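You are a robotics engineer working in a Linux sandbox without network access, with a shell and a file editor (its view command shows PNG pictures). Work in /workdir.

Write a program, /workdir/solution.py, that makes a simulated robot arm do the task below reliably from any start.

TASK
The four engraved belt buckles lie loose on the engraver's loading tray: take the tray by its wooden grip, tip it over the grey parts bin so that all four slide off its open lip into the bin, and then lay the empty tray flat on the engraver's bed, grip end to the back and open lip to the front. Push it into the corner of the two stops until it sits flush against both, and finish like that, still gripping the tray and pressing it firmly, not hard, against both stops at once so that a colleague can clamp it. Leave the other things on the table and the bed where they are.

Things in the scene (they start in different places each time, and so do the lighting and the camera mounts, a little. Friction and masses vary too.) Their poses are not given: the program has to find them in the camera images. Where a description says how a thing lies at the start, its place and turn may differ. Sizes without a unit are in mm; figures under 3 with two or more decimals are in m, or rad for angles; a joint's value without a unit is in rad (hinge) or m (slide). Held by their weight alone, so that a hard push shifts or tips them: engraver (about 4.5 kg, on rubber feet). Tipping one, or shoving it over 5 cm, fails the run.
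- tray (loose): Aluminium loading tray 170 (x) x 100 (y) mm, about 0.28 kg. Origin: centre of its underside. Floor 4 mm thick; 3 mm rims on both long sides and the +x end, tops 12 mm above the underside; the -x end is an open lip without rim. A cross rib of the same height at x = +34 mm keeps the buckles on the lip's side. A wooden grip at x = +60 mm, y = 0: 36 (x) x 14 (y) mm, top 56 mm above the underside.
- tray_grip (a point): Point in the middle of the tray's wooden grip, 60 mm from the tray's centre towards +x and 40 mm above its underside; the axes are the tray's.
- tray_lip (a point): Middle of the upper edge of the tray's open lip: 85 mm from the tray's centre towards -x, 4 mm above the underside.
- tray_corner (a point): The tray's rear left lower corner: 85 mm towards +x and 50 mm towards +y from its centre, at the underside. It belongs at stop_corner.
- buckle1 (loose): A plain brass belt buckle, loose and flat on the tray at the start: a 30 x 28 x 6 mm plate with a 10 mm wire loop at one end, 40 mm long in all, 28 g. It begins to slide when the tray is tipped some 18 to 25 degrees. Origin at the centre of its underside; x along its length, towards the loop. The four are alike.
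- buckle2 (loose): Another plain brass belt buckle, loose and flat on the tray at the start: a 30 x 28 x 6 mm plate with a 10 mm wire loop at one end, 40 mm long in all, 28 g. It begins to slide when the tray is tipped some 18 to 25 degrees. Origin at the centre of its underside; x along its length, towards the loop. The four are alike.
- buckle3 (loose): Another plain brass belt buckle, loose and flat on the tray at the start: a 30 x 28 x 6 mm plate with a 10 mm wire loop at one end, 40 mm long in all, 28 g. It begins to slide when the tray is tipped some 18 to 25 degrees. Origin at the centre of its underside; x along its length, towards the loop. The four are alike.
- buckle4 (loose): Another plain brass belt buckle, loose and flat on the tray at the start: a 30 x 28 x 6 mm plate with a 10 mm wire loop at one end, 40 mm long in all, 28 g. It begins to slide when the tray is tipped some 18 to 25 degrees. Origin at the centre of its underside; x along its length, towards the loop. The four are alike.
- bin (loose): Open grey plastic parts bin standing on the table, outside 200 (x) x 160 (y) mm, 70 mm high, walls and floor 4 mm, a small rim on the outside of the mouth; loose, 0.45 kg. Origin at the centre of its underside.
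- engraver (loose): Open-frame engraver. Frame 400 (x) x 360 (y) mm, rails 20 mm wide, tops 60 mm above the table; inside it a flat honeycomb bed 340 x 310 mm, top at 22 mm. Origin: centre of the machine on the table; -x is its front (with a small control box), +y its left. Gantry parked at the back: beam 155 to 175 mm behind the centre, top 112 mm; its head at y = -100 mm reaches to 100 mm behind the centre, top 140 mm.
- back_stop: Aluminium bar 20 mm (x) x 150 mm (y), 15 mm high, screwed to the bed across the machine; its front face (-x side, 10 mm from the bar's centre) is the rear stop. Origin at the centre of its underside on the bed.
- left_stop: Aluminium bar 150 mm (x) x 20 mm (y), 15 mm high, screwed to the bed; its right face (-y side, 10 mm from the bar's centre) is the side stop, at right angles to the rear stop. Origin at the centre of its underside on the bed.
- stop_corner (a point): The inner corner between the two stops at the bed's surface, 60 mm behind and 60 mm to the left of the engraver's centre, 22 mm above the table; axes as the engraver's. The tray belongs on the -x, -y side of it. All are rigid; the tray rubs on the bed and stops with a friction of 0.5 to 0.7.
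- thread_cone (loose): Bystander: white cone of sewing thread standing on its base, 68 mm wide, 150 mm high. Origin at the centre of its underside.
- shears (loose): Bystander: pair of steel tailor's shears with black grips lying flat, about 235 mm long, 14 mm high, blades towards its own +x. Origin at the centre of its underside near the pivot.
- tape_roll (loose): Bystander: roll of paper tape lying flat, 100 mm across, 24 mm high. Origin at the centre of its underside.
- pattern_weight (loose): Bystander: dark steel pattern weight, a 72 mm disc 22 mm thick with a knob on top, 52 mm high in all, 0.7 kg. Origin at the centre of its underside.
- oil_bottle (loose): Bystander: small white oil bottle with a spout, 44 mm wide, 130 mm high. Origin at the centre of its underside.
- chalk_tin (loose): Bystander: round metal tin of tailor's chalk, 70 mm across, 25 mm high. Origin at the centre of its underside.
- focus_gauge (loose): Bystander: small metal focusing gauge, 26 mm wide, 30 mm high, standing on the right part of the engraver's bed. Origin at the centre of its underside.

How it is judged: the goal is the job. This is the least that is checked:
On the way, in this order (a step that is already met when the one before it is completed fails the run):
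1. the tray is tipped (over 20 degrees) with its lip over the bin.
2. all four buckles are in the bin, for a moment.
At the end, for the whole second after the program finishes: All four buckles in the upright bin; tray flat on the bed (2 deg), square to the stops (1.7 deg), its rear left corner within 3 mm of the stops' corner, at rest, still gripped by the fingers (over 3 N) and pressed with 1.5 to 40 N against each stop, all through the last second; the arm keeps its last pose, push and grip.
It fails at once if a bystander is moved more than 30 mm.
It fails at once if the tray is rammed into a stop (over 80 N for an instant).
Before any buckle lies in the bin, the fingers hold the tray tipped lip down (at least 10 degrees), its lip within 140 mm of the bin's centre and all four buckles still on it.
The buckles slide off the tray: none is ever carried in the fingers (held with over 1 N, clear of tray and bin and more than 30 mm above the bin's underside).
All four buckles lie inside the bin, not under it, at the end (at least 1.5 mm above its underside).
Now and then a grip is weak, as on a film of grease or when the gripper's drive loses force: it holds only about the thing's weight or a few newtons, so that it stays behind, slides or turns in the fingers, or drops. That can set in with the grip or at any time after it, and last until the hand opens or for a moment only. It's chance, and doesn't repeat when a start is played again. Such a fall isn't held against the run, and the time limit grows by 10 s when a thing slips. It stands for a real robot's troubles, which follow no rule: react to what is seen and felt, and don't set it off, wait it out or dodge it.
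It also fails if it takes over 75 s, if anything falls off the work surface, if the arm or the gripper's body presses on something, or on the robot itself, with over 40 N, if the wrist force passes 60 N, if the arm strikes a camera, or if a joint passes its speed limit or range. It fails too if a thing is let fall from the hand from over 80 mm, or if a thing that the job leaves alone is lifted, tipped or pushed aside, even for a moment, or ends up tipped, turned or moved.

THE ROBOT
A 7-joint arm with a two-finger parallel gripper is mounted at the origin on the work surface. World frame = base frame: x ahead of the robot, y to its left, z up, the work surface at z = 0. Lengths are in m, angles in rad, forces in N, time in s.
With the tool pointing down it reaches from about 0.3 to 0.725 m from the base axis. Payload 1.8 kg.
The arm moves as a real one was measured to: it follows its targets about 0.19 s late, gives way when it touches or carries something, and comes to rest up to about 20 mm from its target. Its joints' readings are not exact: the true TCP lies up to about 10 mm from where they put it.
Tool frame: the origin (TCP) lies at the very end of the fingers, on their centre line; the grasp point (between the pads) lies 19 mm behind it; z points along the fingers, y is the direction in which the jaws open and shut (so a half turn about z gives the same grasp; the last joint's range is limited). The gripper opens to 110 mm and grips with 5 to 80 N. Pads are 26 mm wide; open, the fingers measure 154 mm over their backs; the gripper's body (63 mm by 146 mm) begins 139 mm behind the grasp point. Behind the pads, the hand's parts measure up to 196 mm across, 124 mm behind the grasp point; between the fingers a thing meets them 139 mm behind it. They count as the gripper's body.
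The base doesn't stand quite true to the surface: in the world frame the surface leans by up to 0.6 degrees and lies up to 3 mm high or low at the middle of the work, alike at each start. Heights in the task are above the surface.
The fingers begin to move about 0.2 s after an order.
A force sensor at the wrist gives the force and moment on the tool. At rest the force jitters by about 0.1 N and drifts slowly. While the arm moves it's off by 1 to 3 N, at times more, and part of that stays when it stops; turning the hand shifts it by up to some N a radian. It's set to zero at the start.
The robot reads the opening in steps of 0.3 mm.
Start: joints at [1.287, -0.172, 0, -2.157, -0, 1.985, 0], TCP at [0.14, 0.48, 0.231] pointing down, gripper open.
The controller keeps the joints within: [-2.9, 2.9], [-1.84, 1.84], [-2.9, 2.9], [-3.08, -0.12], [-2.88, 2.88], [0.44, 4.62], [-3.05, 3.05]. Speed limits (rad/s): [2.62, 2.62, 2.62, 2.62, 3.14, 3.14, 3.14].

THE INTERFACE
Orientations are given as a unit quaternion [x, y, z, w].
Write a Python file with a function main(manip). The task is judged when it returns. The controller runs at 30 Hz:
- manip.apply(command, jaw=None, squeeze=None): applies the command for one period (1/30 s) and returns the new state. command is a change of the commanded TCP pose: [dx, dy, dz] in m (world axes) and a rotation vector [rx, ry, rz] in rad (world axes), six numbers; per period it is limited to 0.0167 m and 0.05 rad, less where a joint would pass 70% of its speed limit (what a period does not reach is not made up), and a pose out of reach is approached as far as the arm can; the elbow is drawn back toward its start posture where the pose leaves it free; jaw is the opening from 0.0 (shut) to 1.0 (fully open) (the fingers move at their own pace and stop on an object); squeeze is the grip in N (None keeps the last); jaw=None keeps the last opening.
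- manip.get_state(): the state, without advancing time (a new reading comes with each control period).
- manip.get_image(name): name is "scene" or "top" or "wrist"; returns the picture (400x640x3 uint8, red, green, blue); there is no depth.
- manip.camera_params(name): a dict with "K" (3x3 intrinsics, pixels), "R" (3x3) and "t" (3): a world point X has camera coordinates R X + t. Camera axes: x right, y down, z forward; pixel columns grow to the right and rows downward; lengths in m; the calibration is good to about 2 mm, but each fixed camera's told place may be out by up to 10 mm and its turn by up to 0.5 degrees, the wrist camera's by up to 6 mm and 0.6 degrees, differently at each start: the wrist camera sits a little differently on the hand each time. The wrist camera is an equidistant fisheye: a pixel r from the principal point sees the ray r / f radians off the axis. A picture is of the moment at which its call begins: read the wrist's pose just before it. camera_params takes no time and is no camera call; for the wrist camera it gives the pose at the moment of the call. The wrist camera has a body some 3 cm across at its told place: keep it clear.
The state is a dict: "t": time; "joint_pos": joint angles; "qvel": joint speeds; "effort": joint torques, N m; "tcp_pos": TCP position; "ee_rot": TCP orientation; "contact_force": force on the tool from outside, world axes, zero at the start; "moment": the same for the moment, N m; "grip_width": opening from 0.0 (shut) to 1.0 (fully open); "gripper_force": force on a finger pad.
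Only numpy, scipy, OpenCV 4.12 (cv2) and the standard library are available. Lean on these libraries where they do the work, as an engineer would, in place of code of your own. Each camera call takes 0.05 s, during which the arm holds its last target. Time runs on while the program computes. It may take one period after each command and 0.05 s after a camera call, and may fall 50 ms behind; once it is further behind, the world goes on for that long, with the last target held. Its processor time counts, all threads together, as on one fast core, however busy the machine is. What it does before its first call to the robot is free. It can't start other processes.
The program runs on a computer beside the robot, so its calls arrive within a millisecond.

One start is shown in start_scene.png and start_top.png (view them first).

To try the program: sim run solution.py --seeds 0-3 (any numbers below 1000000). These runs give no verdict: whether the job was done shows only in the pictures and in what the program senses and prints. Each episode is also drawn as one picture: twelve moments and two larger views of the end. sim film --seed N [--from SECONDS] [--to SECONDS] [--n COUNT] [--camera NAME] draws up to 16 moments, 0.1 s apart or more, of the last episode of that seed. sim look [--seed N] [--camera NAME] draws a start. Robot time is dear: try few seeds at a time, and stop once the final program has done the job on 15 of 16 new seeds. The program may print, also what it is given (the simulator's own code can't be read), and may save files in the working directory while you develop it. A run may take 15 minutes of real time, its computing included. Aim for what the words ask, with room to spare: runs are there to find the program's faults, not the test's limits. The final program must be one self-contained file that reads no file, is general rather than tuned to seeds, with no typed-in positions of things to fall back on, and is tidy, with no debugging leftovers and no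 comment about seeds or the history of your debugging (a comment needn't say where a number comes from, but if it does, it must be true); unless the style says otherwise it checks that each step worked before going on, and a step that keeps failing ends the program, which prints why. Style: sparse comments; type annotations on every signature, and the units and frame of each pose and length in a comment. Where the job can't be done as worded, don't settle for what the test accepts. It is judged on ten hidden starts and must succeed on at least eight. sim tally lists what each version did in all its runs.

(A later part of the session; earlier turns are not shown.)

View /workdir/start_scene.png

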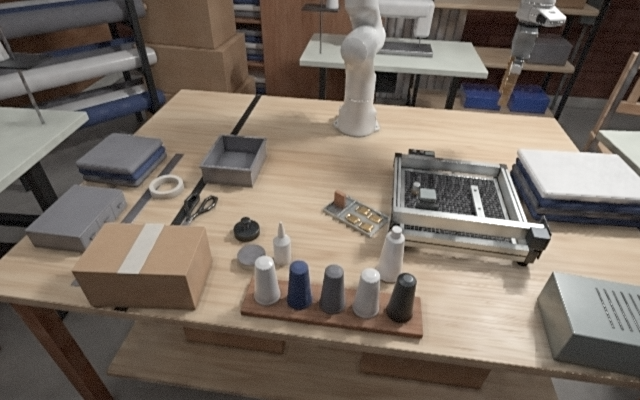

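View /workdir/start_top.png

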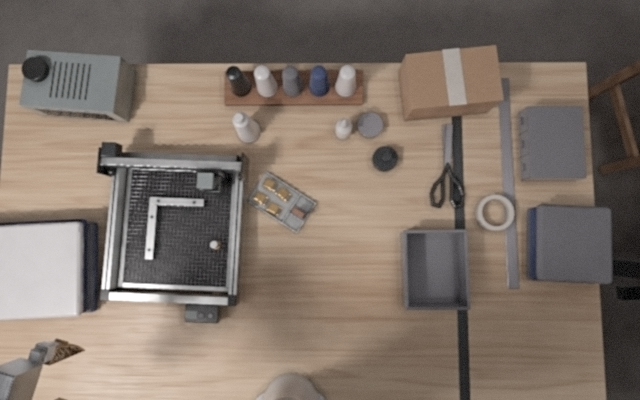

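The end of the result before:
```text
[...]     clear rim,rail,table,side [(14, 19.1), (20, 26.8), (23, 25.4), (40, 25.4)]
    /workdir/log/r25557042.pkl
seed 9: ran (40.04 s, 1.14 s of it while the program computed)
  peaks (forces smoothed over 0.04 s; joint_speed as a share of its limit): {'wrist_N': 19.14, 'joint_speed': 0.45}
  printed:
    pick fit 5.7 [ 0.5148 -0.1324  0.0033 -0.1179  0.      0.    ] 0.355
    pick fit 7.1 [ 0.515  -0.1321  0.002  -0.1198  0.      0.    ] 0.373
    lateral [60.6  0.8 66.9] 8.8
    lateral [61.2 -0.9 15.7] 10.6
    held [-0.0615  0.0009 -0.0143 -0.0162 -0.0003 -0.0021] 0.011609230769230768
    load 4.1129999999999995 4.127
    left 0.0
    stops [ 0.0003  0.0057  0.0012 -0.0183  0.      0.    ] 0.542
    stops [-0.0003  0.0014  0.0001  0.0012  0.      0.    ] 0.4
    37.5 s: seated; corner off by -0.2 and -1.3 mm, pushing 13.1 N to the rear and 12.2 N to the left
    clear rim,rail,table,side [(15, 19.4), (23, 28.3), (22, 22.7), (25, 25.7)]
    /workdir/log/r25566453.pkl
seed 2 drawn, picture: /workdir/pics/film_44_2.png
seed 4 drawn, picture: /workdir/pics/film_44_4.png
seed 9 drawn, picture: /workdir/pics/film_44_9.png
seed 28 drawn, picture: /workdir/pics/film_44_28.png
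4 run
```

```bash
cd /workdir && wc -l src.py solution.py && sed -n 1,420p src.py
```

```bash
cd /workdir && sed -n 420,820p src.py
```

```bash
cd /workdir && sed -n '820,$p' src.py
```

```text
  1009 src.py
   998 solution.py
  2007 total
"""Tip the buckles off the loading tray into the bin, then press the tray into the engraver's stops.

Lengths are in m, angles in rad, forces in N, times in s. A Pose is a 4x4 matrix and a Pose6 is
[x, y, z, yaw, pitch, roll]; both are in the world frame unless a comment names another. A spread
is the uncertainty of a pose, as a Pose6 in that pose's own frame. The hand frame is the tool frame
turned half about its y axis, so that it has the axes of the gripped tray with the wrist camera on
the lip's side. The corner frame is that of stop_corner.
"""
from __future__ import annotations

from collections import deque
from typing import Any, Callable, Sequence

import cv2
import numpy as np
from scipy import ndimage, sparse
from scipy.linalg import block_diag
from scipy.sparse.csgraph import dijkstra
from scipy.spatial.transform import Rotation

Array = np.ndarray
Pose = np.ndarray
Pose6 = np.ndarray
inv = np.linalg.inv
rad = np.radians

RNG = np.random.default_rng(0)

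DT = 1 / 30
LAG = 7                              # periods by which the arm trails its target
JAW_SPAN = 0.110                     # m, full opening
JAW_READY = 0.030                    # m, opening on the way down: the fingers' backs need room
JAW_FREE = 0.052                     # m, opening to let go
SQUEEZE = 80.0                       # N
WRIST_GAP = 0.19                     # rad, hand yaw kept off the azimuth (last joint's range)
SENSOR_AT = (0.0, 0.0, 0.34)         # m, hand frame: the point the wrist moment is taken about
REACH = (0.31, 0.74)                 # m, TCP from the base axis

TRAY_HALF = (0.085, 0.050)           # m, tray frame
GRASP_AT = (0.060, 0.0, 0.015)       # m, TCP in the tray frame
BIN_HALF = (0.103, 0.083)            # m, bin frame, over the rim
BIN_TOP = 0.070                      # m above the table
FRAME_HALF = (0.200, 0.180)          # m, engraver frame
RAIL_TOP = 0.060                     # m above the table
CORNER_AT = (0.060, 0.060, 0.022)    # m, stop_corner in the engraver frame

TRAVEL_Z = 0.200                     # m, empty TCP above the table: clears the tallest bystander
CARRY_Z = 0.025                      # m, carried tray above the table
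CLEAR = 0.022                        # m, tray above the bin's rim or the engraver's rail
LAST_RETRY = 68.0                    # s, no fresh try is begun after this
PRESS = (13.0, 13.0, 8.0)            # N, final push on rear stop, side stop and bed


class Failure(Exception):
    """The job cannot go on."""


class Retry(Exception):
    """A step went wrong; the tray is to be put down and taken afresh."""


# ---------------------------------------------------------------- geometry

def pose(x: float = 0, y: float = 0, z: float = 0, yaw: float = 0, pitch: float = 0,
         roll: float = 0) -> Pose:
    return poses(np.array([[x, y, z, yaw, pitch, roll]], float))[0]


def poses(p: Array) -> Array:
    """Rows of Pose6 to a stack of poses."""
    out = np.tile(np.eye(4), (len(p), 1, 1))
    out[:, :3, :3] = Rotation.from_euler("ZYX", p[:, 3:]).as_matrix()
    out[:, :3, 3] = p[:, :3]
    return out


def pose6(t: Pose) -> Pose6:
    return np.r_[t[:3, 3], Rotation.from_matrix(t[:3, :3]).as_euler("ZYX")]


def place(t: Pose, points: Any) -> Array:
    """Points (m) in the frame t to the frame that t is given in."""
    return np.asarray(points, float) @ t[:3, :3].T + t[:3, 3]


def twist(a: Pose, b: Pose) -> Array:
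    """Shift (m) and rotation vector (rad), world axes, from a to b."""
    return np.r_[b[:3, 3] - a[:3, 3], Rotation.from_matrix(b[:3, :3] @ a[:3, :3].T).as_rotvec()]


def box(xs: Sequence[float], ys: Sequence[float], zs: Sequence[float]) -> Array:
    """All points (m, the caller's frame) with these coordinates."""
    return np.array([(x, y, z) for x in xs for y in ys for z in zs])


def unwind(hand: Pose, near: float | None = None) -> Pose6:
    """The hand pose with its yaw unwrapped into, and limited to, the last joint's range.

    A yaw in the gap between the range's ends goes to the end next to the yaw near (rad), if given.
    """
    p = pose6(hand)
    azimuth = np.arctan2(p[1], p[0])
    turn = (p[3] - azimuth) % (2 * np.pi)
    if near is not None and abs(turn - np.pi) > np.pi - WRIST_GAP / 2:
        turn = 2 * np.pi * (near - azimuth > np.pi)
    p[3] = azimuth + np.clip(turn, WRIST_GAP, 2 * np.pi - WRIST_GAP)
    return p


# ---------------------------------------------------------------- vision

# Image channels: wood and brass, the grip's brown, brightness, brightness without thin lines.
WARM, RED, LIGHT, SOLID = range(4)
CONTRAST = (0.04, 0.03, 0.25, 0.35)  # half-saturating step in each channel


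class Model:
    """Edges of a thing (m, own frame), sampled every spacing (m).

    An edge is start, end, a level normal along which a channel steps up, that channel, a weight,
    and whether the step's sign matters.
    """

    def __init__(self, edges: list[tuple], spacing: float) -> None:
        rows = []
        for start, end, normal, channel, weight, signed in edges:
            n = max(2, round(np.linalg.norm(np.subtract(end, start)) / spacing))
            for point in np.linspace(start, end, 2 * n + 1)[1::2]:
                rows.append([*point, *normal, 0, channel, weight, signed])
        table = np.array(rows, np.float32)
        self.points, self.normals = table[:, :3], table[:, 3:6]
        self.channel = table[:, 6].astype(int)
        self.weight, self.signed = table[:, 7], table[:, 8] > 0


def outline(x0: float, x1: float, y0: float, y1: float, z: float, channel: int, sign: int,
            weight: float = 1.0) -> list[tuple]:
    """Edges of a level rectangle (m, own frame); sign is +1 where the channel is higher outside."""
    return [((x0, y0, z), (x1, y0, z), (0, -sign), channel, weight, True),
            ((x0, y1, z), (x1, y1, z), (0, sign), channel, weight, True),
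            ((x1, y0, z), (x1, y1, z), (sign, 0), channel, weight, True),
            ((x0, y0, z), (x0, y1, z), (-sign, 0), channel, weight, True)]


def tray_model() -> Model:
    """Outline, rims, rib and grip (m, tray frame)."""
    x, y = TRAY_HALF
    rims = [edge[:3] for edge in outline(-x, x, -y, y, 0.012, WARM, 1)[:3]]
    lip = ((-x, -0.047, 0.004), (-x, 0.047, 0.004), (-1, 0))
    edges = [(*edge, *feature) for edge in (*rims, lip, lip)
             for feature in ((WARM, 1.0, True), (SOLID, 0.7, False))]
    for s in (-1, 1):        # the tops of rims and rib are brighter than their flanks
        rib = 0.034 + s * 0.0015
        edges += [((-x, s * 0.047, 0.012), (x, s * 0.047, 0.012), (0, s), LIGHT, 0.7, True),
                  ((rib, -0.047, 0.012), (rib, 0.047, 0.012), (-s, 0), LIGHT, 1.0, True)]
    return Model(edges + 2 * outline(0.042, 0.078, -0.007, 0.007, 0.056, RED, -1)[:3], 0.012)


def finger_model(opening: float) -> Model:
    """The fingers' outline (m, hand frame) at an opening (m), as the wrist camera sees it."""
    y, edges = opening / 2, []
    for s in (-1, 1):
        front, back = (-0.0127, s * (y + 0.0007), 0), (0.0127, s * (y + 0.0007), 0)
        edges += [(front, back, (0, s), WARM, 2, True),
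                  (front, (-0.015, s * (y + 0.022), 0.06), (0.8, -0.6 * s), WARM, 1, True),
                  (back, (0.010, s * (y - 0.0007), 0.06), (-0.7, 0.7 * s), WARM, 1, True)]
    return Model(edges, 0.003)


TRAY = tray_model()
BIN_RIM = outline(-BIN_HALF[0], BIN_HALF[0], -BIN_HALF[1], BIN_HALF[1], BIN_TOP, WARM, 1)
BIN = Model(BIN_RIM + 2 * BIN_RIM[1:2], 0.012)       # the +y wall, poured over, counts most
SIDE_STOP = outline(-0.150, 0.0, 0.0, 0.020, 0.015, SOLID, -1)          # corner frame
REAR_STOP = outline(0.0, 0.020, -0.130, 0.0, 0.015, SOLID, -1)
STOPS = Model(SIDE_STOP[:2] + 2 * SIDE_STOP[3:] + REAR_STOP[:1] + REAR_STOP[2:], 0.006)


class View:
    """One picture with its calibration."""

    def __init__(self, image: Array, camera: dict, fisheye: bool) -> None:
        self.k, self.r, self.t = (np.asarray(camera[key], np.float32) for key in "KRt")
        self.fisheye = fisheye
        red, green, blue = cv2.split(image.astype(np.float32))
        total = red + green + blue + 30
        light = np.log(total)
        solid = cv2.morphologyEx(light, cv2.MORPH_OPEN, np.ones((3, 3))) if fisheye else light
        self.channels = [(red - blue) / total, (red - 2 * green + blue) / total, light, solid]
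        self.visible = np.ones(total.shape, np.float32)
        self.blurred: dict[tuple[int, float], Array] = {}

    def pixels(self, points: Array) -> Array:
        """Pixel columns and rows of world points (m)."""
        c = points.astype(np.float32) @ self.r.T + self.t
        if self.fisheye:
            r = np.hypot(c[..., 0], c[..., 1]) + 1e-9
            scale = np.arctan2(r, c[..., 2]) / r
        else:
            scale = 1 / c[..., 2]
        return c[..., :2] * scale[..., None] * self.k[[0, 1], [0, 1]] + self.k[:2, 2]

    def hide(self, points: Array, margin: int) -> None:
        """Mark what lies behind the convex body with these world corners (m) as unseen."""
        hull = cv2.convexHull(self.pixels(points).round().astype(np.int32))
        cv2.fillConvexPoly(self.visible, hull, 0)
        cv2.polylines(self.visible, [hull], True, 0, 2 * margin + 1)

    def plan(self, image: Array, frame: Pose, xs: Array, ys: Array) -> Array:
        """The image resampled on the xy plane of a frame; columns at xs, rows at ys (m)."""
        x, y = np.meshgrid(xs, ys)
        uv = self.pixels(place(frame, np.stack([x, y, 0 * x], -1)))
        return cv2.remap(image, uv, None, cv2.INTER_LINEAR)

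    def scorer(self, model: Model, near: Pose, reach: float) -> Callable[[Array], Array]:
        """Rates a stack of poses by the steps found within reach (m) of the model's edges."""
        distance = np.linalg.norm(self.r @ near[:3, 3] + self.t)
        blur = round(max(0.6, 0.55 * reach * float(self.k[0, 0]) / distance), 1)
        groups = [(c, np.flatnonzero(model.channel == c)) for c in np.unique(model.channel)
                  if c != LIGHT or reach <= 0.003]
        for c, _ in groups:
            if (c, blur) not in self.blurred:
                self.blurred[c, blur] = cv2.GaussianBlur(self.channels[c], (0, 0), blur)
        probes = np.r_[model.points + reach * model.normals, model.points - reach * model.normals]
        n = len(model.points)

        def score(stack: Array) -> Array:
            stack = stack.astype(np.float32)
            uv = self.pixels(probes @ stack[:, :3, :3].transpose(0, 2, 1) + stack[:, None, :3, 3])
            seen = cv2.remap(self.visible, uv, None, cv2.INTER_NEAREST)
            weight = seen[:, :n] * seen[:, n:] * model.weight
            step = np.zeros_like(weight)
            for c, i in groups:
                high, low = (cv2.remap(self.blurred[c, blur], np.ascontiguousarray(uv[:, j]), None,
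                                       cv2.INTER_LINEAR) for j in (i, i + n))
                step[:, i] = (high - low) / CONTRAST[c]
            step = np.where(model.signed, step, np.abs(step)) / (1 + np.abs(step))
            return (step * weight).sum(1) / (0.7 * weight.sum(1) + 0.3 * model.weight.sum())

        return score

    def fit(self, model: Model, guess: Pose, spread: Sequence[float],
            reaches: Sequence[float] = (0.003, 0.0015), count: int = 120,
            pivot: Sequence[float] = (0, 0, 0)) -> tuple[Pose, float]:
        """Cross-entropy search, coarse to fine, for the model's pose; also returns its score.

        The spread's turns are about pivot (m, the guess's frame); reaches (m) go to scorer.
        """
        spread = np.asarray(spread, float)
        before, after = guess @ pose(*pivot), inv(pose(*pivot))
        mean, cov = np.zeros(6), np.eye(6)
        for reach in reaches:
            score = self.scorer(model, guess, reach)
            for _ in range(6):
                tries = RNG.multivariate_normal(mean, cov, count, method="cholesky")
                rating = score(before @ poses(tries * spread) @ after) - 0.001 * (tries ** 2).sum(1)
                best = tries[np.argsort(rating)[-count // 8:]]
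                mean, cov = best.mean(0), 0.7 * np.cov(best.T) + 0.3 * cov
            cov = 2 * cov + 1e-3 * np.eye(6)
        found = before @ pose(*mean * spread) @ after
        return found, float(score(found[None])[0])

    def search(self, model: Model, candidates: Array, reach: float, keep: int,
               spread: Sequence[float]) -> tuple[Pose, float]:
        """Fit from those poses of a stack that rate best at reach (m); the best pose and its score."""
        score = self.scorer(model, candidates[0], reach)
        rating = np.concatenate([score(c) for c in np.array_split(candidates, len(candidates) // 300 + 1)])
        marks = candidates[:, :3] @ np.c_[box((-0.08, 0.08), (-0.05, 0.05), (0,)), np.ones(4)].T
        results = []
        for _ in range(keep):
            best = rating.argmax()
            rating[np.abs(marks - marks[best]).max((1, 2)) < 1.5 * reach] = -1
            results.append(self.fit(model, candidates[best], spread, sorted({reach, 0.003, 0.0015})[::-1]))
        return max(results, key=lambda result: result[1])


def match_shape(top: View, wood: Array, z: float, cell: float, rects: list[tuple],
                yaws: Array) -> tuple[Pose, float]:
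    """Best pose on the table, and its mean square error, of a pattern seen at height z (m).

    wood is the picture as 0 (grey) to 1 (wood or brass); each rect is a centre x, y and half
    sizes (m, the pattern's frame), the value expected there and its weight.
    """
    xs, ys = np.arange(-0.05, 0.95, cell), np.arange(-0.70, 0.80, cell)
    flat = top.plan(wood, pose(z=z), xs, ys)
    half = int(np.hypot(*rects[0][2:4]) / cell) + 1
    gx, gy = np.meshgrid(*[cell * np.arange(-half, half + 1)] * 2)
    results = []
    for yaw in yaws:
        x, y = gx * np.cos(yaw) + gy * np.sin(yaw), gy * np.cos(yaw) - gx * np.sin(yaw)
        pattern, mask = np.zeros((2, *x.shape), np.float32)
        for cx, cy, hx, hy, value, weight in rects:
            inside = (np.abs(x - cx) <= hx) & (np.abs(y - cy) <= hy)
            pattern[inside], mask[inside] = value, weight
        error, _, at, _ = cv2.minMaxLoc(cv2.matchTemplate(flat, pattern, cv2.TM_SQDIFF, mask=mask))
        results.append((error / (mask ** 2).sum(), xs[at[0] + half], ys[at[1] + half], yaw))
    error, x, y, yaw = min(results)
    return pose(x, y, 0, yaw), error


def brass_area(view: View, frame: Pose, xs: Sequence[float], ys: Sequence[float],
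               threshold: float) -> float:
    """Brass seen in a rectangle (m) on the frame's xy plane, in buckles' areas."""
    cell = 0.001
    warm = view.plan(view.channels[WARM] * view.visible, frame,
                     np.arange(*xs, cell), np.arange(*ys, cell))
    return float((cv2.blur(warm, (3, 3)) > threshold).sum() * cell ** 2 / 0.001)


class Layout:
    """Poses of tray, bin, engraver and stops from the top camera, and the free table between."""

    CELL = 0.005                                                       # m
    XS, YS = np.arange(0.0, 0.95, CELL), np.arange(-0.60, 0.60, CELL)  # m, world

    def __init__(self, top: View) -> None:
        warm = cv2.GaussianBlur(top.channels[WARM], (0, 0), 0.9)
        table = top.plan(warm, pose(), self.XS, self.YS)
        wood = np.clip(warm / np.median(table[table > 0.04]), 0, 1).astype(np.float32)
        buckles = [(x, y, 0.016, 0.014, 1, 1) for x in (-0.055, 0.0) for y in (-0.023, 0.023)]
        tray, tray_error = match_shape(
            top, wood, 0.008, 0.007,
            [(0, 0, 0.097, 0.062, 1, 1), (0, 0, *TRAY_HALF, 0, 1), (0.062, 0, 0.018, 0.007, 1, 1),
             *buckles], rad(np.arange(0, 360, 10)))
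        bin_, bin_error = match_shape(
            top, wood, BIN_TOP, 0.010, [(0, 0, 0.125, 0.105, 1, 1), (0, 0, *BIN_HALF, 0, 1)],
            rad(np.arange(-90, 90, 10)))
        frame, frame_error = match_shape(
            top, wood, RAIL_TOP, 0.010, [(0, 0, 0.225, 0.205, 1, 1), (0, 0, *FRAME_HALF, 0, 0.5)],
            rad(np.arange(-32, 33, 4)))
        for name, error in (("tray", tray_error), ("bin", bin_error), ("engraver", frame_error)):
            if error > 0.25:
                raise Failure(f"the top camera does not show the {name}")
        if place(inv(bin_), frame[:3, 3])[1] < 0:
            bin_ = bin_ @ pose(yaw=np.pi)
        spread, reaches = (0.008, 0.008, 0, 0.07, 0, 0), (0.008, 0.004)
        self.tray, _ = top.fit(TRAY, tray, spread, reaches)
        self.bin, _ = top.fit(BIN, bin_, spread, reaches)
        self.corner, score = top.fit(STOPS, frame @ pose(*CORNER_AT), spread, reaches, 200)
        if score < 0.25:
            raise Failure("the top camera does not show the stops")

        # White things take on the table's tint towards their base, hence the second threshold.
        flat = top.plan(wood, pose(), self.XS, self.YS)
        own = place(self.tray, box((-0.095, 0.095), (-0.060, 0.060), (0,)))
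        cv2.fillConvexPoly(flat, cv2.convexHull(self.cells(own)), 1)
        sure, likely = (ndimage.binary_opening(flat < level, np.ones((3, 3))) for level in (0.65, 0.88))
        blocked = ndimage.binary_dilation(sure, iterations=7, mask=likely)
        # Signed distance (m) from each cell to the nearest thing.
        self.room = self.CELL * (ndimage.distance_transform_edt(~blocked)
                                 - ndimage.distance_transform_edt(blocked))
        self.offset = np.zeros(3)    # m, from the top camera's world frame to the arm's

    @property
    def engraver(self) -> Pose:
        return self.corner @ inv(pose(*CORNER_AT))

    def cells(self, points: Array) -> Array:
        """Column and row in the map of points (m, the top camera's world frame)."""
        index = np.round((points[..., :2] - (self.XS[0], self.YS[0])) / self.CELL)
        return np.clip(index, 0, (len(self.XS) - 1, len(self.YS) - 1)).astype(np.int32)

    def register(self, tray: Pose) -> None:
        """Shift the layout so that the tray lies where the wrist camera saw it."""
        self.offset = tray[:3, 3] - self.tray[:3, 3]
        shift = pose(*self.offset)
        self.tray, self.bin, self.corner = tray, shift @ self.bin, shift @ self.corner

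    def clearance(self, x: Array, y: Array, yaw: Array) -> Array:
        """Gap (m) between the nearest thing and a tray with its centre at x, y (m, world)."""
        gap = np.inf
        for u in np.linspace(-TRAY_HALF[0], TRAY_HALF[0], 6):
            for v in np.linspace(-TRAY_HALF[1], TRAY_HALF[1], 4):
                at = self.cells(np.stack([x + u * np.cos(yaw) - v * np.sin(yaw) - self.offset[0],
                                          y + u * np.sin(yaw) + v * np.cos(yaw) - self.offset[1]], -1))
                gap = np.minimum(gap, self.room[at[..., 1], at[..., 0]])
        return gap

    def free_spot(self, tray: Pose) -> Pose:
        """The nearest pose on the table, at the tray's yaw, with room round it and within reach."""
        x0, y0, _, yaw, _, _ = pose6(tray)
        x, y = np.meshgrid(self.XS[::2], self.YS[::2])
        radius = np.hypot(x + GRASP_AT[0] * np.cos(yaw), y + GRASP_AT[0] * np.sin(yaw))
        cost = (np.hypot(x - x0, y - y0) + 20 * np.maximum(0.03 - self.clearance(x, y, yaw), 0)
                + 20 * np.abs(radius - np.clip(radius, REACH[0] + 0.02, REACH[1] - 0.1))
                + 0.5 * np.hypot(x - self.tray[0, 3], y - self.tray[1, 3]))
        return pose(x.flat[cost.argmin()], y.flat[cost.argmin()], self.offset[2], yaw)

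    def route(self, start: Pose6, goal: Pose6) -> Array:
        """Rows of level hand Pose6 that take the tray from start to goal between the things."""
        cell, arm = 0.015, GRASP_AT[0]       # m: grid step, TCP from the tray's centre
        a, b = (p[:2] - arm * np.array([np.cos(p[3]), np.sin(p[3])]) for p in (start, goal))
        xs, ys = (np.arange(lo, hi, cell)
                  for lo, hi in zip(np.minimum(a, b) - 0.15, np.maximum(a, b) + 0.15))
        yaws = np.linspace(start[3], goal[3], 2 + int(abs(goal[3] - start[3]) / rad(10)))
        x, y, yaw = np.meshgrid(xs, ys, yaws, indexing="ij")
        hx, hy = x + arm * np.cos(yaw), y + arm * np.sin(yaw)
        gap = self.clearance(x, y, yaw)
        radius, wrist = np.hypot(hx, hy), np.abs(yaw - np.arctan2(hy, hx) - np.pi)
        cost = (1 + 30 * (np.maximum(0.045 - gap, 0) / 0.045) ** 2 + 100 * (gap < 0.008)
                + 2000 * np.abs(radius - np.clip(radius, *REACH))
                + 500 * np.maximum(wrist - np.pi + WRIST_GAP, 0))

        node = np.arange(cost.size).reshape(cost.shape)
        turn = 0.16 * abs(yaws[1] - yaws[0]) + 1e-4
        links = []
        for move in np.ndindex(3, 3, 2):
            move = np.subtract(move, (1, 1, 0))
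            source = tuple(slice(max(0, -m), n - max(0, m)) for m, n in zip(move, cost.shape))
            target = tuple(slice(max(0, m), n - max(0, -m)) for m, n in zip(move, cost.shape))
            length = np.linalg.norm(move * (cell, cell, turn))
            links.append((length * cost[target].ravel(), node[source].ravel(), node[target].ravel()))
        weight, sources, targets = map(np.concatenate, zip(*links))
        first, last = (node[np.abs(xs - c[0]).argmin(), np.abs(ys - c[1]).argmin(), k]
                       for c, k in ((a, 0), (b, -1)))
        graph = sparse.csr_matrix((weight, (sources, targets)), (cost.size, cost.size))
        _, before = dijkstra(graph, indices=first, return_predecessors=True)
        path = [last]
        while path[-1] != first:
            path.append(before[path[-1]])
        rows = np.tile(goal, (len(path) + 1, 1))
```

```text
        rows = np.tile(goal, (len(path) + 1, 1))
        rows[:-1, [0, 1, 3]] = np.c_[hx.ravel(), hy.ravel(), yaw.ravel()][path[::-1]]
        return rows[1:]


# ---------------------------------------------------------------- arm

class Arm:
    """Follows hand paths, integrating out the soft arm's sag, and watches force and grip."""

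    FLIP = np.diag([-1.0, 1.0, -1.0])

    def __init__(self, manip: Any) -> None:
        self.manip = manip
        self.state = manip.get_state()
        self.tare = np.zeros(6)              # N and N m, world axes
        self.holding = False
        self.watchful = False                # whether a loosened grip stops the move
        self.firm_width = 0.0                # m, opening when the tray was gripped
        self.rebase()
        self.mount = np.eye(4)               # hand frame, the wrist camera's error
        view = self.look("wrist", bare=True)
        fingers, score = view.fit(finger_model(self.width), self.hand,
                                  (0.004, 0.004, 0.003, 0.005, 0, 0), (0.005, 0.002, 0.001), 200)
        if score < 0.25:
            raise Failure("the wrist camera does not show the fingers")
        self.mount = inv(self.hand) @ fingers
        print('mount', pose6(self.mount).round(4), round(score, 3))  #DEV

    @property
    def hand(self) -> Pose:
        """The hand frame in the world frame."""
        t = pose(*self.state["tcp_pos"])
        t[:3, :3] = Rotation.from_quat(self.state["ee_rot"]).as_matrix() @ self.FLIP
        return t

    @property
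    def width(self) -> float:
        return self.state["grip_width"] * JAW_SPAN     # m

    @property
    def wrench(self) -> Array:
        return np.r_[self.state["contact_force"], self.state["moment"]] - self.tare

    @property
    def loose(self) -> bool:
        return (abs(self.width - self.firm_width) > 0.0012
                or self.state["gripper_force"] < 0.88 * SQUEEZE)

    def rebase(self, aim: Pose6 | None = None) -> None:
        """Take aim, or else the present pose, as the one being held, without ordering a move."""
        self.aim = unwind(self.hand) if aim is None else aim
        self.past = deque([pose(*self.aim)] * LAG, LAG)

    def tick(self, aim: Pose6 | None = None, free: Array | None = None, push: Array | None = None,
             jaw: float | None = None) -> Array:
        """One period towards aim; returns the tracking error as a twist.

        free is a 6x6 projection on the directions that are not held but moved by the twist push;
        jaw is the opening (m).
        """
        self.aim = self.aim if aim is None else aim
        target = pose(*self.aim)
        error = twist(self.hand, self.past[0])
        if free is not None:
            error -= free @ error
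        slack = np.repeat([0.0005, 0.002], 3) + 0.2 * np.abs(twist(self.past[0], self.past[-1]))
        most = np.repeat([0.02, 0.06], 3)
        trim = 2.8 * DT * np.clip(error - np.clip(error, -slack, slack), -most, most)
        command = twist(self.past[-1], target) + trim + (0 if push is None else push)
        self.past.append(target)
        self.state = self.manip.apply(command, None if jaw is None else jaw / JAW_SPAN, SQUEEZE)
        if self.holding and self.width < 0.002:
            self.holding = self.watchful = False
            raise Retry("the tray has dropped from the fingers")
        if self.watchful and self.loose:
            raise Retry("the grip has given way")
        return error

    def wait(self, seconds: float) -> None:
        for _ in range(round(seconds / DT)):
            self.tick()

    def settle(self, tolerance: float) -> None:
        """Wait, at most 1.2 s, until the hand is within tolerance (m) of its aim."""
        for n in range(LAG + 30):
            error = self.tick()
            if n >= LAG and np.linalg.norm(error * np.repeat([1, 0.15], 3)) < tolerance:
                return

    def follow(self, points: Any, speed: float, turn: float = 1.3, limit: float = 18.0,
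               passing: Sequence[Callable[[], Any]] = ()) -> bool:
        """Move through rows of hand Pose6 at speed (m/s) and turn (rad/s), rounding the corners.

        Stops and returns False where the wrist force passes limit (N). The functions in passing are
        called on the way, one at each point.
        """
        points = np.vstack([self.aim, points])
        steps = np.diff(points, axis=0)
        spans = np.maximum(np.linalg.norm(steps[:, :3], axis=1) / speed,
                           np.linalg.norm(steps[:, 3:], axis=1) / turn)
        times = np.r_[0, np.cumsum(spans + 1e-6)]
        window = np.hanning(19)
        clock = np.arange(-len(window) + 1, times[-1] / DT + len(window)) * DT
        track = np.column_stack([np.convolve(np.interp(clock, times, column), window / window.sum(),
                                             "valid") for column in points.T])
        pressed = 0
        for n, aim in enumerate(track[1:]):
            self.tick(aim)
            for time, action in zip(times[1:], passing):
                if n == int(time / DT) + len(window) // 2:
                    action()
            pressed = pressed + 1 if np.linalg.norm(self.wrench[:3]) > limit else 0
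            if pressed > 1:
                self.relax()
                return False
        return True

    def move(self, points: Any, speed: float, turn: float = 1.3,
             passing: Sequence[Callable[[], Any]] = ()) -> None:
        """As follow, through free space."""
        if not self.follow(points, speed, turn, passing=passing):
            raise Retry("the hand ran into something")

    def relax(self) -> None:
        """Give way to whatever the hand is pressing on."""
        for _ in range(45):
            force = self.wrench[:3]
            excess = force - np.clip(force, (-3.5, -3.5, -7), (3.5, 3.5, 4))
            if not excess.any():
                break
            self.tick(free=np.diag([1.0, 1, 1, 0, 0, 0]),
                      push=np.r_[np.clip(0.008 * force, -0.08, 0.08) * DT * (excess != 0), 0, 0, 0])
        self.rebase()

    def zero(self) -> None:
        """Tare the wrist sensor while the hand is at rest."""
        readings = []
        for _ in range(5):
            self.tick()
            readings.append(self.wrench)
        self.tare = self.tare + np.mean(readings, axis=0)

    def grip(self) -> None:
        """Close gently on the grip, and afresh if the hold feels weak."""
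        for _ in range(3):
            for jaw in np.arange(self.width, 0.007, -0.0025):
                self.tick(jaw=jaw)
            self.tick(jaw=0.0)
            self.wait(0.4)
            self.firm_width = self.width
            if not 0.007 < self.width < 0.017:
                raise Retry("the fingers have missed the grip")
            if not self.loose:
                self.holding = self.watchful = True
                return
            print(f"{self.state['t']:.1f} s: the grip is weak")
            self.release()
        raise Retry("the grip stays weak")

    def release(self) -> None:
        self.holding = self.watchful = False
        self.tick(jaw=JAW_FREE)
        self.wait(0.4)

    def commit(self) -> None:
        """Keep moving even if the grip loosens: there is nowhere to put the tray down."""
        self.watchful = False

    def look(self, name: str, bare: bool = False) -> View:
        """A picture; in the wrist camera's the hand's own parts are marked unseen unless bare."""
        self.state = self.manip.get_state()
        camera = dict(self.manip.camera_params(name))
        if name == "wrist":
            told = np.c_[camera["R"], camera["t"]] @ self.hand @ self.mount @ inv(self.hand)
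            camera.update(R=told[:, :3], t=told[:, 3])
        view = View(self.manip.get_image(name), camera, name == "wrist")
        if view.fisheye and not bare:
            inner = self.width / 2
            for side in (-1, 1):     # fingers, then the gripper's body (m, hand frame)
                finger = np.r_[box((-0.013, 0.013), (inner, inner + 0.002), (0,)),
                               box((-0.016, 0.016), (inner, inner + 0.042), (0.110,))]
                view.hide(place(self.hand, finger * (1, side, 1)), 4)
            body = box((-0.032, 0.032), np.linspace(-0.073, 0.073, 5), (0.158,))
            view.hide(place(self.hand, body), 10)
        return view


# ---------------------------------------------------------------- the job

class Job:
    # Ways the tray can slide (m) and swing (rad) between the pads, as rows of Pose6 about PAD.
    PAD = pose(0.060, 0, 0.035)                  # tray frame
    SLIPS = np.array([(x, 0, z, 0, pitch, 0) for x in (-0.004, 0, 0.004)
                      for z in (0, -0.004, -0.008, -0.013, -0.019, -0.026)
                      for pitch in rad([*range(-60, -20, 4), *range(-20, 9, 2)])])

    def __init__(self, manip: Any) -> None:
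        self.arm = Arm(manip)
        self.layout = Layout(self.arm.look("top"))
        self.tray = self.layout.tray             # world frame, where it was last known to lie
        self.flat = True                         # whether it lies flat there
        self.held = inv(pose(*GRASP_AT))         # hand frame, the gripped tray
        self.registered = False                  # whether the layout has been tied to the arm
        self.load: float | None = None           # brass seen on the full tray, in buckles
        self.tipped = False
        self.stops_seen = False                  # whether the wrist camera has placed the stops

    def run(self) -> None:
        trouble: Retry | None = None
        for _ in range(8):
            try:
                if trouble:
                    self.recover()
                self.attempt()
                return
            except Retry as error:
                trouble = error
                print(f"{self.arm.state['t']:.1f} s: {trouble}")
                if self.arm.state["t"] > LAST_RETRY:
                    raise Failure(f"{trouble}, and there is no time for another try") from None
        raise Failure(f"{trouble}, after eight tries")

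    def attempt(self) -> None:
        view = self.pick()
        if not self.flat or (self.in_engraver(self.tray) and not self.faces_stops()):
            self.salvage()
            view = self.pick()
        if self.load is None:
            self.load = self.buckles_on_tray(view, 0.002)
            if self.load < 2.0:
                raise Failure("the wrist camera does not show the buckles on the tray")
        if not self.tipped or not self.is_empty(view):
            self.pour()
        if not self.in_engraver(self.carried):
            self.deliver()
        self.seat()
        self.check_seated()

    @property
    def carried(self) -> Pose:
        """The gripped tray in the world frame."""
        return self.arm.hand @ self.held

    def hand_for(self, tray: Pose) -> Pose6:
        """The hand pose that brings the gripped tray to this pose; both in the world frame."""
        return unwind(tray @ inv(self.held), self.arm.aim[3])

    def in_engraver(self, tray: Pose) -> bool:
        return bool((np.abs(place(inv(self.layout.engraver), tray[:3, 3])[:2]) < FRAME_HALF).all())

    def faces_stops(self) -> bool:
        """Whether the carried tray is in the engraver and needs only a small turn to be seated."""
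        turn = self.hand_for(self.goal(0, 0))[3] - self.arm.aim[3]
        return self.in_engraver(self.carried) and abs(turn) < 0.5

    def laid_flat(self, tray: Pose) -> Pose:
        """The tray's pose when flat on the bed or table under it, its grip above the same spot."""
        x, y, _, yaw, _, _ = pose6(tray @ self.PAD)
        z = self.layout.corner[2, 3] if self.in_engraver(tray) else self.layout.offset[2]
        return pose(x, y, z, yaw) @ pose(-self.PAD[0, 3])

    def goal(self, short: float, height: float) -> Pose:
        """Tray pose short (m) of both stops and at a height (m) above the bed."""
        return self.layout.corner @ pose(-TRAY_HALF[0] - short, -TRAY_HALF[1] - short, height)

    # -- taking and holding the tray

    def travel(self, goal: Pose6) -> None:
        """Take the empty hand to goal, over everything on the table unless it is close by."""
        here = self.arm.aim
        if np.linalg.norm(goal[:2] - here[:2]) < 0.04:
            self.arm.move(goal, 0.20)
            return
        way = np.linspace(here, goal, 12)
        radius = np.linspace(np.hypot(*here[:2]), np.hypot(*goal[:2]), 12)
        azimuth = np.linspace(np.arctan2(here[1], here[0]), np.arctan2(goal[1], goal[0]), 12)
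        way[:, 0], way[:, 1] = radius * np.cos(azimuth), radius * np.sin(azimuth)
        way[:, 2] = np.linspace(max(here[2], TRAVEL_Z), max(goal[2], TRAVEL_Z), 12)
        self.arm.move([*way, goal], 0.30)

    def above_grip(self, height: float) -> Pose6:
        """The hand at a height (m, tray frame) above its grasp on the lying tray."""
        near = self.arm.aim[3] if self.registered else None
        return unwind(self.tray @ pose(*GRASP_AT) @ pose(z=height), near)

    def sight(self, height: float) -> None:
        """Refine the lying tray's pose from a height (m, tray frame) above the grasp."""
        self.travel(self.above_grip(height))
        self.arm.settle(0.006)
        tilt, effort = (0, 1) if self.flat else (0.08, 3)
        depth = 0 if self.flat and self.in_engraver(self.tray) else 0.004
        guesses = self.tray @ poses(RNG.normal(0, (0.012, 0.012, depth, 0.04, tilt, tilt),
                                               (2000 * effort, 6)))
        self.tray, score = self.arm.look("wrist").search(TRAY, guesses, 0.004, 3 * effort,
                                                         (0.003, 0.003, depth, 0.02, tilt, tilt))
        print('pick fit', round(self.arm.state['t'], 1), pose6(self.tray).round(4), round(score, 3))  #DEV
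        if score < 0.22:
            raise Retry("the wrist camera does not show the tray where it was expected")

    def pick(self) -> View:
        """Take the tray by its grip and lift it a little; returns a picture of it in the hand."""
        arm, grasp = self.arm, pose(*GRASP_AT)
        arm.tick(jaw=JAW_READY)
        if not self.registered:
            self.sight(0.130)
            self.layout.register(self.tray)
            self.registered = True
        self.sight(0.055 if self.flat else 0.080)
        arm.move(self.above_grip(0.052), 0.10)
        arm.settle(0.0025)
        arm.zero()
        print('lateral', (place(inv(self.tray), arm.hand[:3, 3]) * 1e3).round(1), round(arm.state['t'], 1))  #DEV
        if arm.follow(self.above_grip(0), 0.06, limit=8.0):
            arm.settle(0.003)
        elif place(inv(self.tray), arm.hand[:3, 3])[2] > 0.035:     # m, tray frame
            raise Retry("the fingers have landed on something")
        print('lateral', (place(inv(self.tray), arm.hand[:3, 3]) * 1e3).round(1), round(arm.state['t'], 1))  #DEV
        arm.grip()

        # Closing turns the tray into line with the jaws.
        off = pose6(inv(self.tray @ grasp) @ arm.hand)      # tray axes, the hand from its aim
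        guess = self.tray @ grasp @ pose(0, off[1], 0, off[3]) @ inv(grasp)
        self.tray, _ = arm.look("wrist").fit(TRAY, guess, (0.003, 0.002, 0.001, 0.015, 0, 0),
                                             pivot=GRASP_AT)
        self.held = inv(arm.hand) @ self.tray
        print('held', pose6(self.held).round(4), arm.width)  #DEV
        arm.move(arm.aim + (0, 0, CARRY_Z, 0, 0, 0), 0.10)
        arm.settle(0.006)
        return self.check_hold()

    def slipped(self, view: View) -> Pose | None:
        """The tray in the hand frame if the picture shows that it has slipped, else None."""
        moves = self.PAD @ poses(self.SLIPS) @ inv(self.PAD)
        rating = view.scorer(TRAY, self.carried, 0.002)(self.carried @ moves)
        lip_rise = moves[:, 2, 3] - TRAY_HALF[0] * moves[:, 2, 0]       # m, tray frame
        kept = (lip_rise > -0.0095) & (lip_rise < 0.014) & (self.SLIPS[:, 2] > -0.010)
        print('   hold', round(self.arm.state['t'], 1), rating[kept].max().round(2), rating[~kept].max().round(2), self.SLIPS[rating.argmax()][[0, 2, 4]].round(3))  #DEV
        if rating.max() < rating[kept].max() + 0.025:
            return None
        return self.held @ moves[rating.argmax()]

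    def check_hold(self) -> View:
        view = self.arm.look("wrist")
        if self.slipped(view) is not None:
            raise Retry("the tray has slipped in the fingers")
        return view

    def buckles_on_tray(self, view: View, border: float) -> float:
        """Brass on the tray, in buckles, leaving out a border (m) along lip and rims."""
        x, y = TRAY_HALF[0] - border, TRAY_HALF[1] - border - 0.002
        return brass_area(view, self.carried @ pose(z=0.008), (-x, 0.031), (-y, y), 0.085)

    def is_empty(self, view: View) -> bool:
        return self.buckles_on_tray(view, 0.009) < 0.25

    def carry(self, goal: Pose6) -> View:
        """Take the tray low across the table, round the things on it, to the hand pose goal."""
        self.arm.move(self.layout.route(self.arm.aim, goal), 0.22)
        self.arm.settle(0.008)
        return self.check_hold()

    # -- over the bin

    def lip_at(self, inside: float, height: float, tilt: float) -> Pose6:
        """Hand for the lip inside the bin's near wall and above the table (m), tilted down."""
        wall = self.layout.bin @ pose(0, BIN_HALF[1], 0, np.pi / 2)
        return self.hand_for(wall @ pose(-inside, 0, height, 0, -tilt) @ pose(TRAY_HALF[0]))

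    def over_rim(self, inside: float, tilt: float) -> Pose6:
        """Hand for the lip inside the near wall (m), tilted down, the underside clear of the rim."""
        return self.lip_at(inside, max(0.050, BIN_TOP + CLEAR - inside * np.tan(tilt)), tilt)

    def pour(self) -> None:
        arm = self.arm
        view = self.carry(self.lip_at(-0.035, CARRY_Z, 0))
        print('load', self.load, self.buckles_on_tray(view, 0.002))  #DEV
        if not self.tipped and self.buckles_on_tray(view, 0.002) < 0.78 * self.load:
            raise Failure("a buckle has fallen off the tray on the way to the bin")

        # The lip crosses the wall raised, so that the tray's weight stays near the table.
        nose_up = -rad(16)
        arm.move([self.lip_at(-0.030, BIN_TOP + CLEAR + 0.010, nose_up), self.over_rim(0.030, nose_up),
                  self.over_rim(0.060, 0), self.over_rim(0.060, rad(15))], 0.18, 0.7,
                 (self.check_hold, arm.commit))
        self.tipped, slip = True, False
        for tilt in rad([36, 44, 52]):
            now = -pose6(self.carried)[4]
            arm.move([self.over_rim(0.060, t) for t in np.linspace(now, tilt, 4)[1:]], 0.15, 0.45)
            arm.wait(0.6)
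            view = arm.look("wrist")
            if (moved := self.slipped(view)) is not None:
                self.held, slip = moved, True
            print('left', self.buckles_on_tray(view, 0.009))  #DEV
            if self.is_empty(view):
                break
        else:
            raise Failure("a buckle stays on the tray however far it is tipped")
        arm.move([self.over_rim(0.060, rad(25)), self.over_rim(0.055, 0), self.over_rim(0.030, -0.1),
                  self.lip_at(-0.045, BIN_TOP + CLEAR, -0.1), self.lip_at(-0.050, CARRY_Z, 0)], 0.20, 0.8)
        if slip:
```

```text
        if slip:
            raise Retry("the tray has slipped over the bin")
        arm.watchful = True
        self.check_hold()

    def check_bin(self) -> None:
        mouth = pose(*-self.layout.offset) @ self.layout.bin @ pose(z=BIN_TOP)
        if brass_area(self.arm.look("top"), mouth, (-0.093, 0.093), (-0.073, 0.073), 0.07) < 1.0:
            raise Failure("the top camera shows no buckles in the bin")

    # -- on the engraver

    def deliver(self) -> None:
        """Bring the empty tray to hang over the bed, short of the stops."""
        arm, engraver = self.arm, self.layout.engraver
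        # It crosses the side rail with its lip over the front rail, which would catch it in a slip;
        # beside starts that crossing (m, engraver frame), turned to suit the last joint's range.
        beside = self.hand_for(engraver @ pose(-0.130, -FRAME_HALF[1] - 0.100, CARRY_Z, -0.3))
        self.carry(beside)
        self.check_bin()
        above = self.goal(0.015, RAIL_TOP + CLEAR - CORNER_AT[2])
        lane = self.hand_for(above @ pose(-0.080))
        raised = np.r_[beside[:2], lane[2] + 0.005, beside[3:]]
        arm.move([raised, raised, lane, self.hand_for(above)], 0.24, passing=(self.check_hold, arm.commit))
        arm.watchful = True

    def find_stops(self, view: View, spread: Sequence[float], reaches: Sequence[float]) -> None:
        """Refine the corner's pose in a wrist picture; reaches (m) as in View.fit."""
        view.hide(place(self.carried, box((-0.085, 0.085), (-0.050, 0.050), (0.012,))), 1)
        corner, score = view.fit(STOPS, self.layout.corner, spread, reaches, 200, (-0.06, 0, 0))
        print('stops', pose6(inv(self.layout.corner) @ corner).round(4), round(score, 3))  #DEV
        if score < 0.25:
            raise Retry("the wrist camera does not show the stops")
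        self.layout.corner, self.stops_seen = corner, True

    def press(self, forces: Sequence[float | None], give: Sequence[bool] = (False,) * 3,
              steady: float = 0.03) -> None:
        """Push on rear stop, side stop and bed with these forces (N) until the hand stands still.

        None holds the position along that axis. About the corner frame's axes marked in give, the
        hand turns until the load bears on the middle of the tray; about the others it is held, at
        the end to within steady (rad).
        """
        arm, corner = self.arm, self.layout.corner
        axes = corner[:3, :3] * (1, 1, -1)
        active = np.array([f is not None for f in forces])
        wanted = np.array([f or 0.0 for f in forces])
        free = block_diag((axes * active) @ axes.T, (axes * give) @ axes.T)
        trail: deque[Array] = deque(maxlen=8)
        for n in range(round(7 / DT)):
            force, moment = np.split(arm.wrench, 2)
            lack = (wanted + axes.T @ force) * active
            lever = place(self.carried, (0.015, 0, 0)) - place(arm.hand, SENSOR_AT)     # m, world
            torque = free[3:, 3:] @ (moment - np.cross(lever, force))
            error = arm.tick(free=free, push=DT * np.r_[axes @ np.clip(0.007 * lack, -0.045, 0.045),
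                                                        np.clip(0.13 * torque, -0.05, 0.05)])
            beyond = axes.T @ (place(self.carried, (*TRAY_HALF, 0)) - corner[:3, 3])   # m, into each face
            askew = np.abs(twist(corner, self.carried)[3:]).max()
            if (beyond * active > (0.007, 0.008, 0.014)).any() or askew > rad(6):
                raise Retry("the hand goes on where the tray should have stopped")
            trail.append(beyond)
            patience = max(1.0, n * DT - 2.5)
            if (len(trail) == trail.maxlen and np.ptp(trail, axis=0).max() < 0.0005
                    and np.abs(lack).max() < 1.5 and np.abs(torque).max() < 0.15 * patience
                    and np.abs(error[3:5]).max() < steady * patience):
                print('press', round(arm.state['t'], 1), forces, (-axes.T @ force).round(1), (beyond * 1e3).round(1), (moment - np.cross(lever, force)).round(2), np.degrees(pose6(inv(self.layout.corner) @ arm.hand @ self.held)[3:]).round(2))  #DEV
                aim = pose(*arm.aim)
                given = free @ twist(aim, arm.hand)
                aim[:3, 3] += given[:3]
                aim[:3, :3] = Rotation.from_rotvec(given[3:]).as_matrix() @ aim[:3, :3]
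                arm.rebase(unwind(aim))
                return
        raise Retry("the push does not come to rest")

    def seat(self) -> None:
        arm = self.arm
        if not self.stops_seen or np.linalg.norm(twist(self.carried, self.goal(0, 0))[:2]) > 0.025:
            hover = self.hand_for(self.goal(0.015, 0.042))
            arm.move([np.r_[arm.aim[:2], hover[2], arm.aim[3:]], hover], 0.15)
            arm.settle(0.006)
            self.find_stops(self.check_hold(), (0.008, 0.008, 0.003, 0.02, 0, 0), (0.007, 0.003, 0.0015))
        arm.move(self.hand_for(self.goal(0.010, 0.012)), 0.10)
        arm.settle(0.003)
        arm.zero()
        # Each stop is reached with little load on the other faces, so that friction cannot stall it.
        self.press((None, None, 10.0), give=(True, True, False))
        self.press((None, 10.0, 5.0), give=(False, False, True))
        self.press((PRESS[0], 5.0, 5.0))
        self.press(PRESS, steady=0.006)

    def check_seated(self) -> None:
        view = self.check_hold()
        tray, _ = view.fit(TRAY, self.laid_flat(self.carried), (0.002, 0.002, 0.002, 0.02, 0, 0),
                           (0.002, 0.001), 250, GRASP_AT)
        self.find_stops(view, (0.002, 0.002, 0.001, 0.01, 0, 0), (0.003, 0.0015))
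        gap = pose6(inv(self.layout.corner) @ tray @ pose(*TRAY_HALF))     # corner frame
        if np.abs(gap[:2]).max() > 0.004 or abs(gap[3]) > rad(2):
            raise Retry("the tray is not flush with the stops")
        self.arm.tick()
        rear, side = -self.layout.corner[:3, :2].T @ self.arm.wrench[:3]
        if min(rear, side) < 0.5 * PRESS[0]:
            raise Retry("the push on the stops has faded")
        print(f"{self.arm.state['t']:.1f} s: seated; corner off by {1e3 * gap[0]:.1f} and "
              f"{1e3 * gap[1]:.1f} mm, pushing {rear:.1f} N to the rear and {side:.1f} N to the left")

    # -- after a mishap

    def recover(self) -> None:
        """Lay the tray down if it is still held, or else look for it."""
        arm = self.arm
        if arm.width < 0.020:
            self.tray = self.carried
        arm.watchful = False
        arm.relax()
        if arm.holding:
            arm.wait(0.2)
            moved = self.slipped(arm.look("wrist"))
            self.held = self.held if moved is None else moved
            if self.put_down():
                return
        arm.release()
        self.locate()

    def put_down(self) -> bool:
        """Lower the tray where it is and let go; returns whether it got all the way down."""
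        arm = self.arm
        self.tray, self.flat = self.laid_flat(self.carried), True
        goal = self.hand_for(self.tray)
        lean = np.clip(goal[4], -0.3, 0.3) - goal[4]
        goal = self.hand_for(self.tray @ self.PAD @ pose(pitch=lean) @ inv(self.PAD))
        landed = arm.follow(goal, 0.10, 0.7, limit=14.0)
        if landed:
            arm.settle(0.005)
            arm.relax()
        arm.release()
        return landed

    def locate(self) -> None:
        """Search from above for a tray that has fallen near self.tray, flat or leaning."""
        arm, near = self.arm, self.laid_flat(self.tray)
        above = unwind(near @ pose(GRASP_AT[0] - 0.02, 0, TRAVEL_Z - near[2, 3]), arm.aim[3])
        clear = unwind(pose(*arm.aim) @ pose(z=0.06), arm.aim[3])
        arm.move([clear, above], 0.22, 1.0)
        arm.tick(jaw=JAW_SPAN)
        arm.settle(0.010)
        view = arm.look("wrist")
        floors = self.layout.offset[2], self.layout.corner[2, 3]      # m, world: table and bed
        brown = cv2.blur(view.channels[RED] + 0.15 * view.channels[WARM], (5, 5)) * view.visible

        def resting(count: int, spread: Sequence[float], pitch: float, roll: float) -> Array:
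            """Poses tilted by up to pitch and roll that touch table or bed and put the grip on brown."""
            rows = np.c_[RNG.normal(0, spread, (count, 4)), RNG.uniform(-1, 1, (count, 2)) * (pitch, roll)]
            stack = near @ poses(rows)
            lowest = np.abs(stack[:, 2, :2]) @ TRAY_HALF
            on_bed = RNG.random(count) < 0.7 * self.in_engraver(near)
            stack[:, 2, 3] = np.where(on_bed, floors[1], floors[0]) + lowest
            grips = view.pixels(stack[:, :3] @ (0.055, 0, 0.052, 1)).round().astype(int)
            column, row = np.clip(grips, 0, np.subtract(brown.shape[::-1], 1)).T
            return stack[np.argsort(brown[row, column])[-count // 15:]]

        for count, spread in ((20000, (0.030, 0.022, 0, 0.15)), (50000, (0.040, 0.040, 0, 0.7))):
            level, level_score = view.search(TRAY, resting(count, spread, 0, 0), 0.006, 4,
                                             (0.004, 0.004, 0.005, 0.04, 0, 0))
            leaning, score = view.search(TRAY, resting(4 * count, spread, rad(50), rad(20)), 0.005, 10,
                                         (0.005, 0.005, 0.008, 0.05, 0.10, 0.12))
            print('locate', pose6(level).round(3), round(level_score, 3), pose6(leaning).round(3), round(score, 3))  #DEV
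            if max(score, level_score) > 0.24:
                self.flat = level_score > score - 0.03
                self.tray = level if self.flat else leaning
                return
        raise Retry("the fallen tray cannot be seen")

    def salvage(self) -> None:
        """Lift a tray that was leaning on something clear of it and lay it on a free spot."""
        arm, tray = self.arm, self.carried
        spot = self.goal(0.015, 0) if self.faces_stops() else self.layout.free_spot(tray)
        height = self.layout.offset[2] + BIN_TOP + CLEAR      # m, world
        lift = pose(z=height - tray[2, 3] + np.abs(tray[2, :2]) @ TRAY_HALF)
        way = [lift @ tray, pose(*tray[:2, 3], height + 0.02, pose6(tray)[3]),
               pose(z=height + 0.01 - spot[2, 3]) @ spot, pose(z=CARRY_Z) @ spot]
        arm.move([self.hand_for(t) for t in way], 0.18, 0.8)
        if not self.put_down():
            raise Retry("the tray could not be laid flat")


def main(manip: Any) -> None:
    try:
        Job(manip).run()
    except Failure as failure:
        print(f"stopped: {failure}")
```

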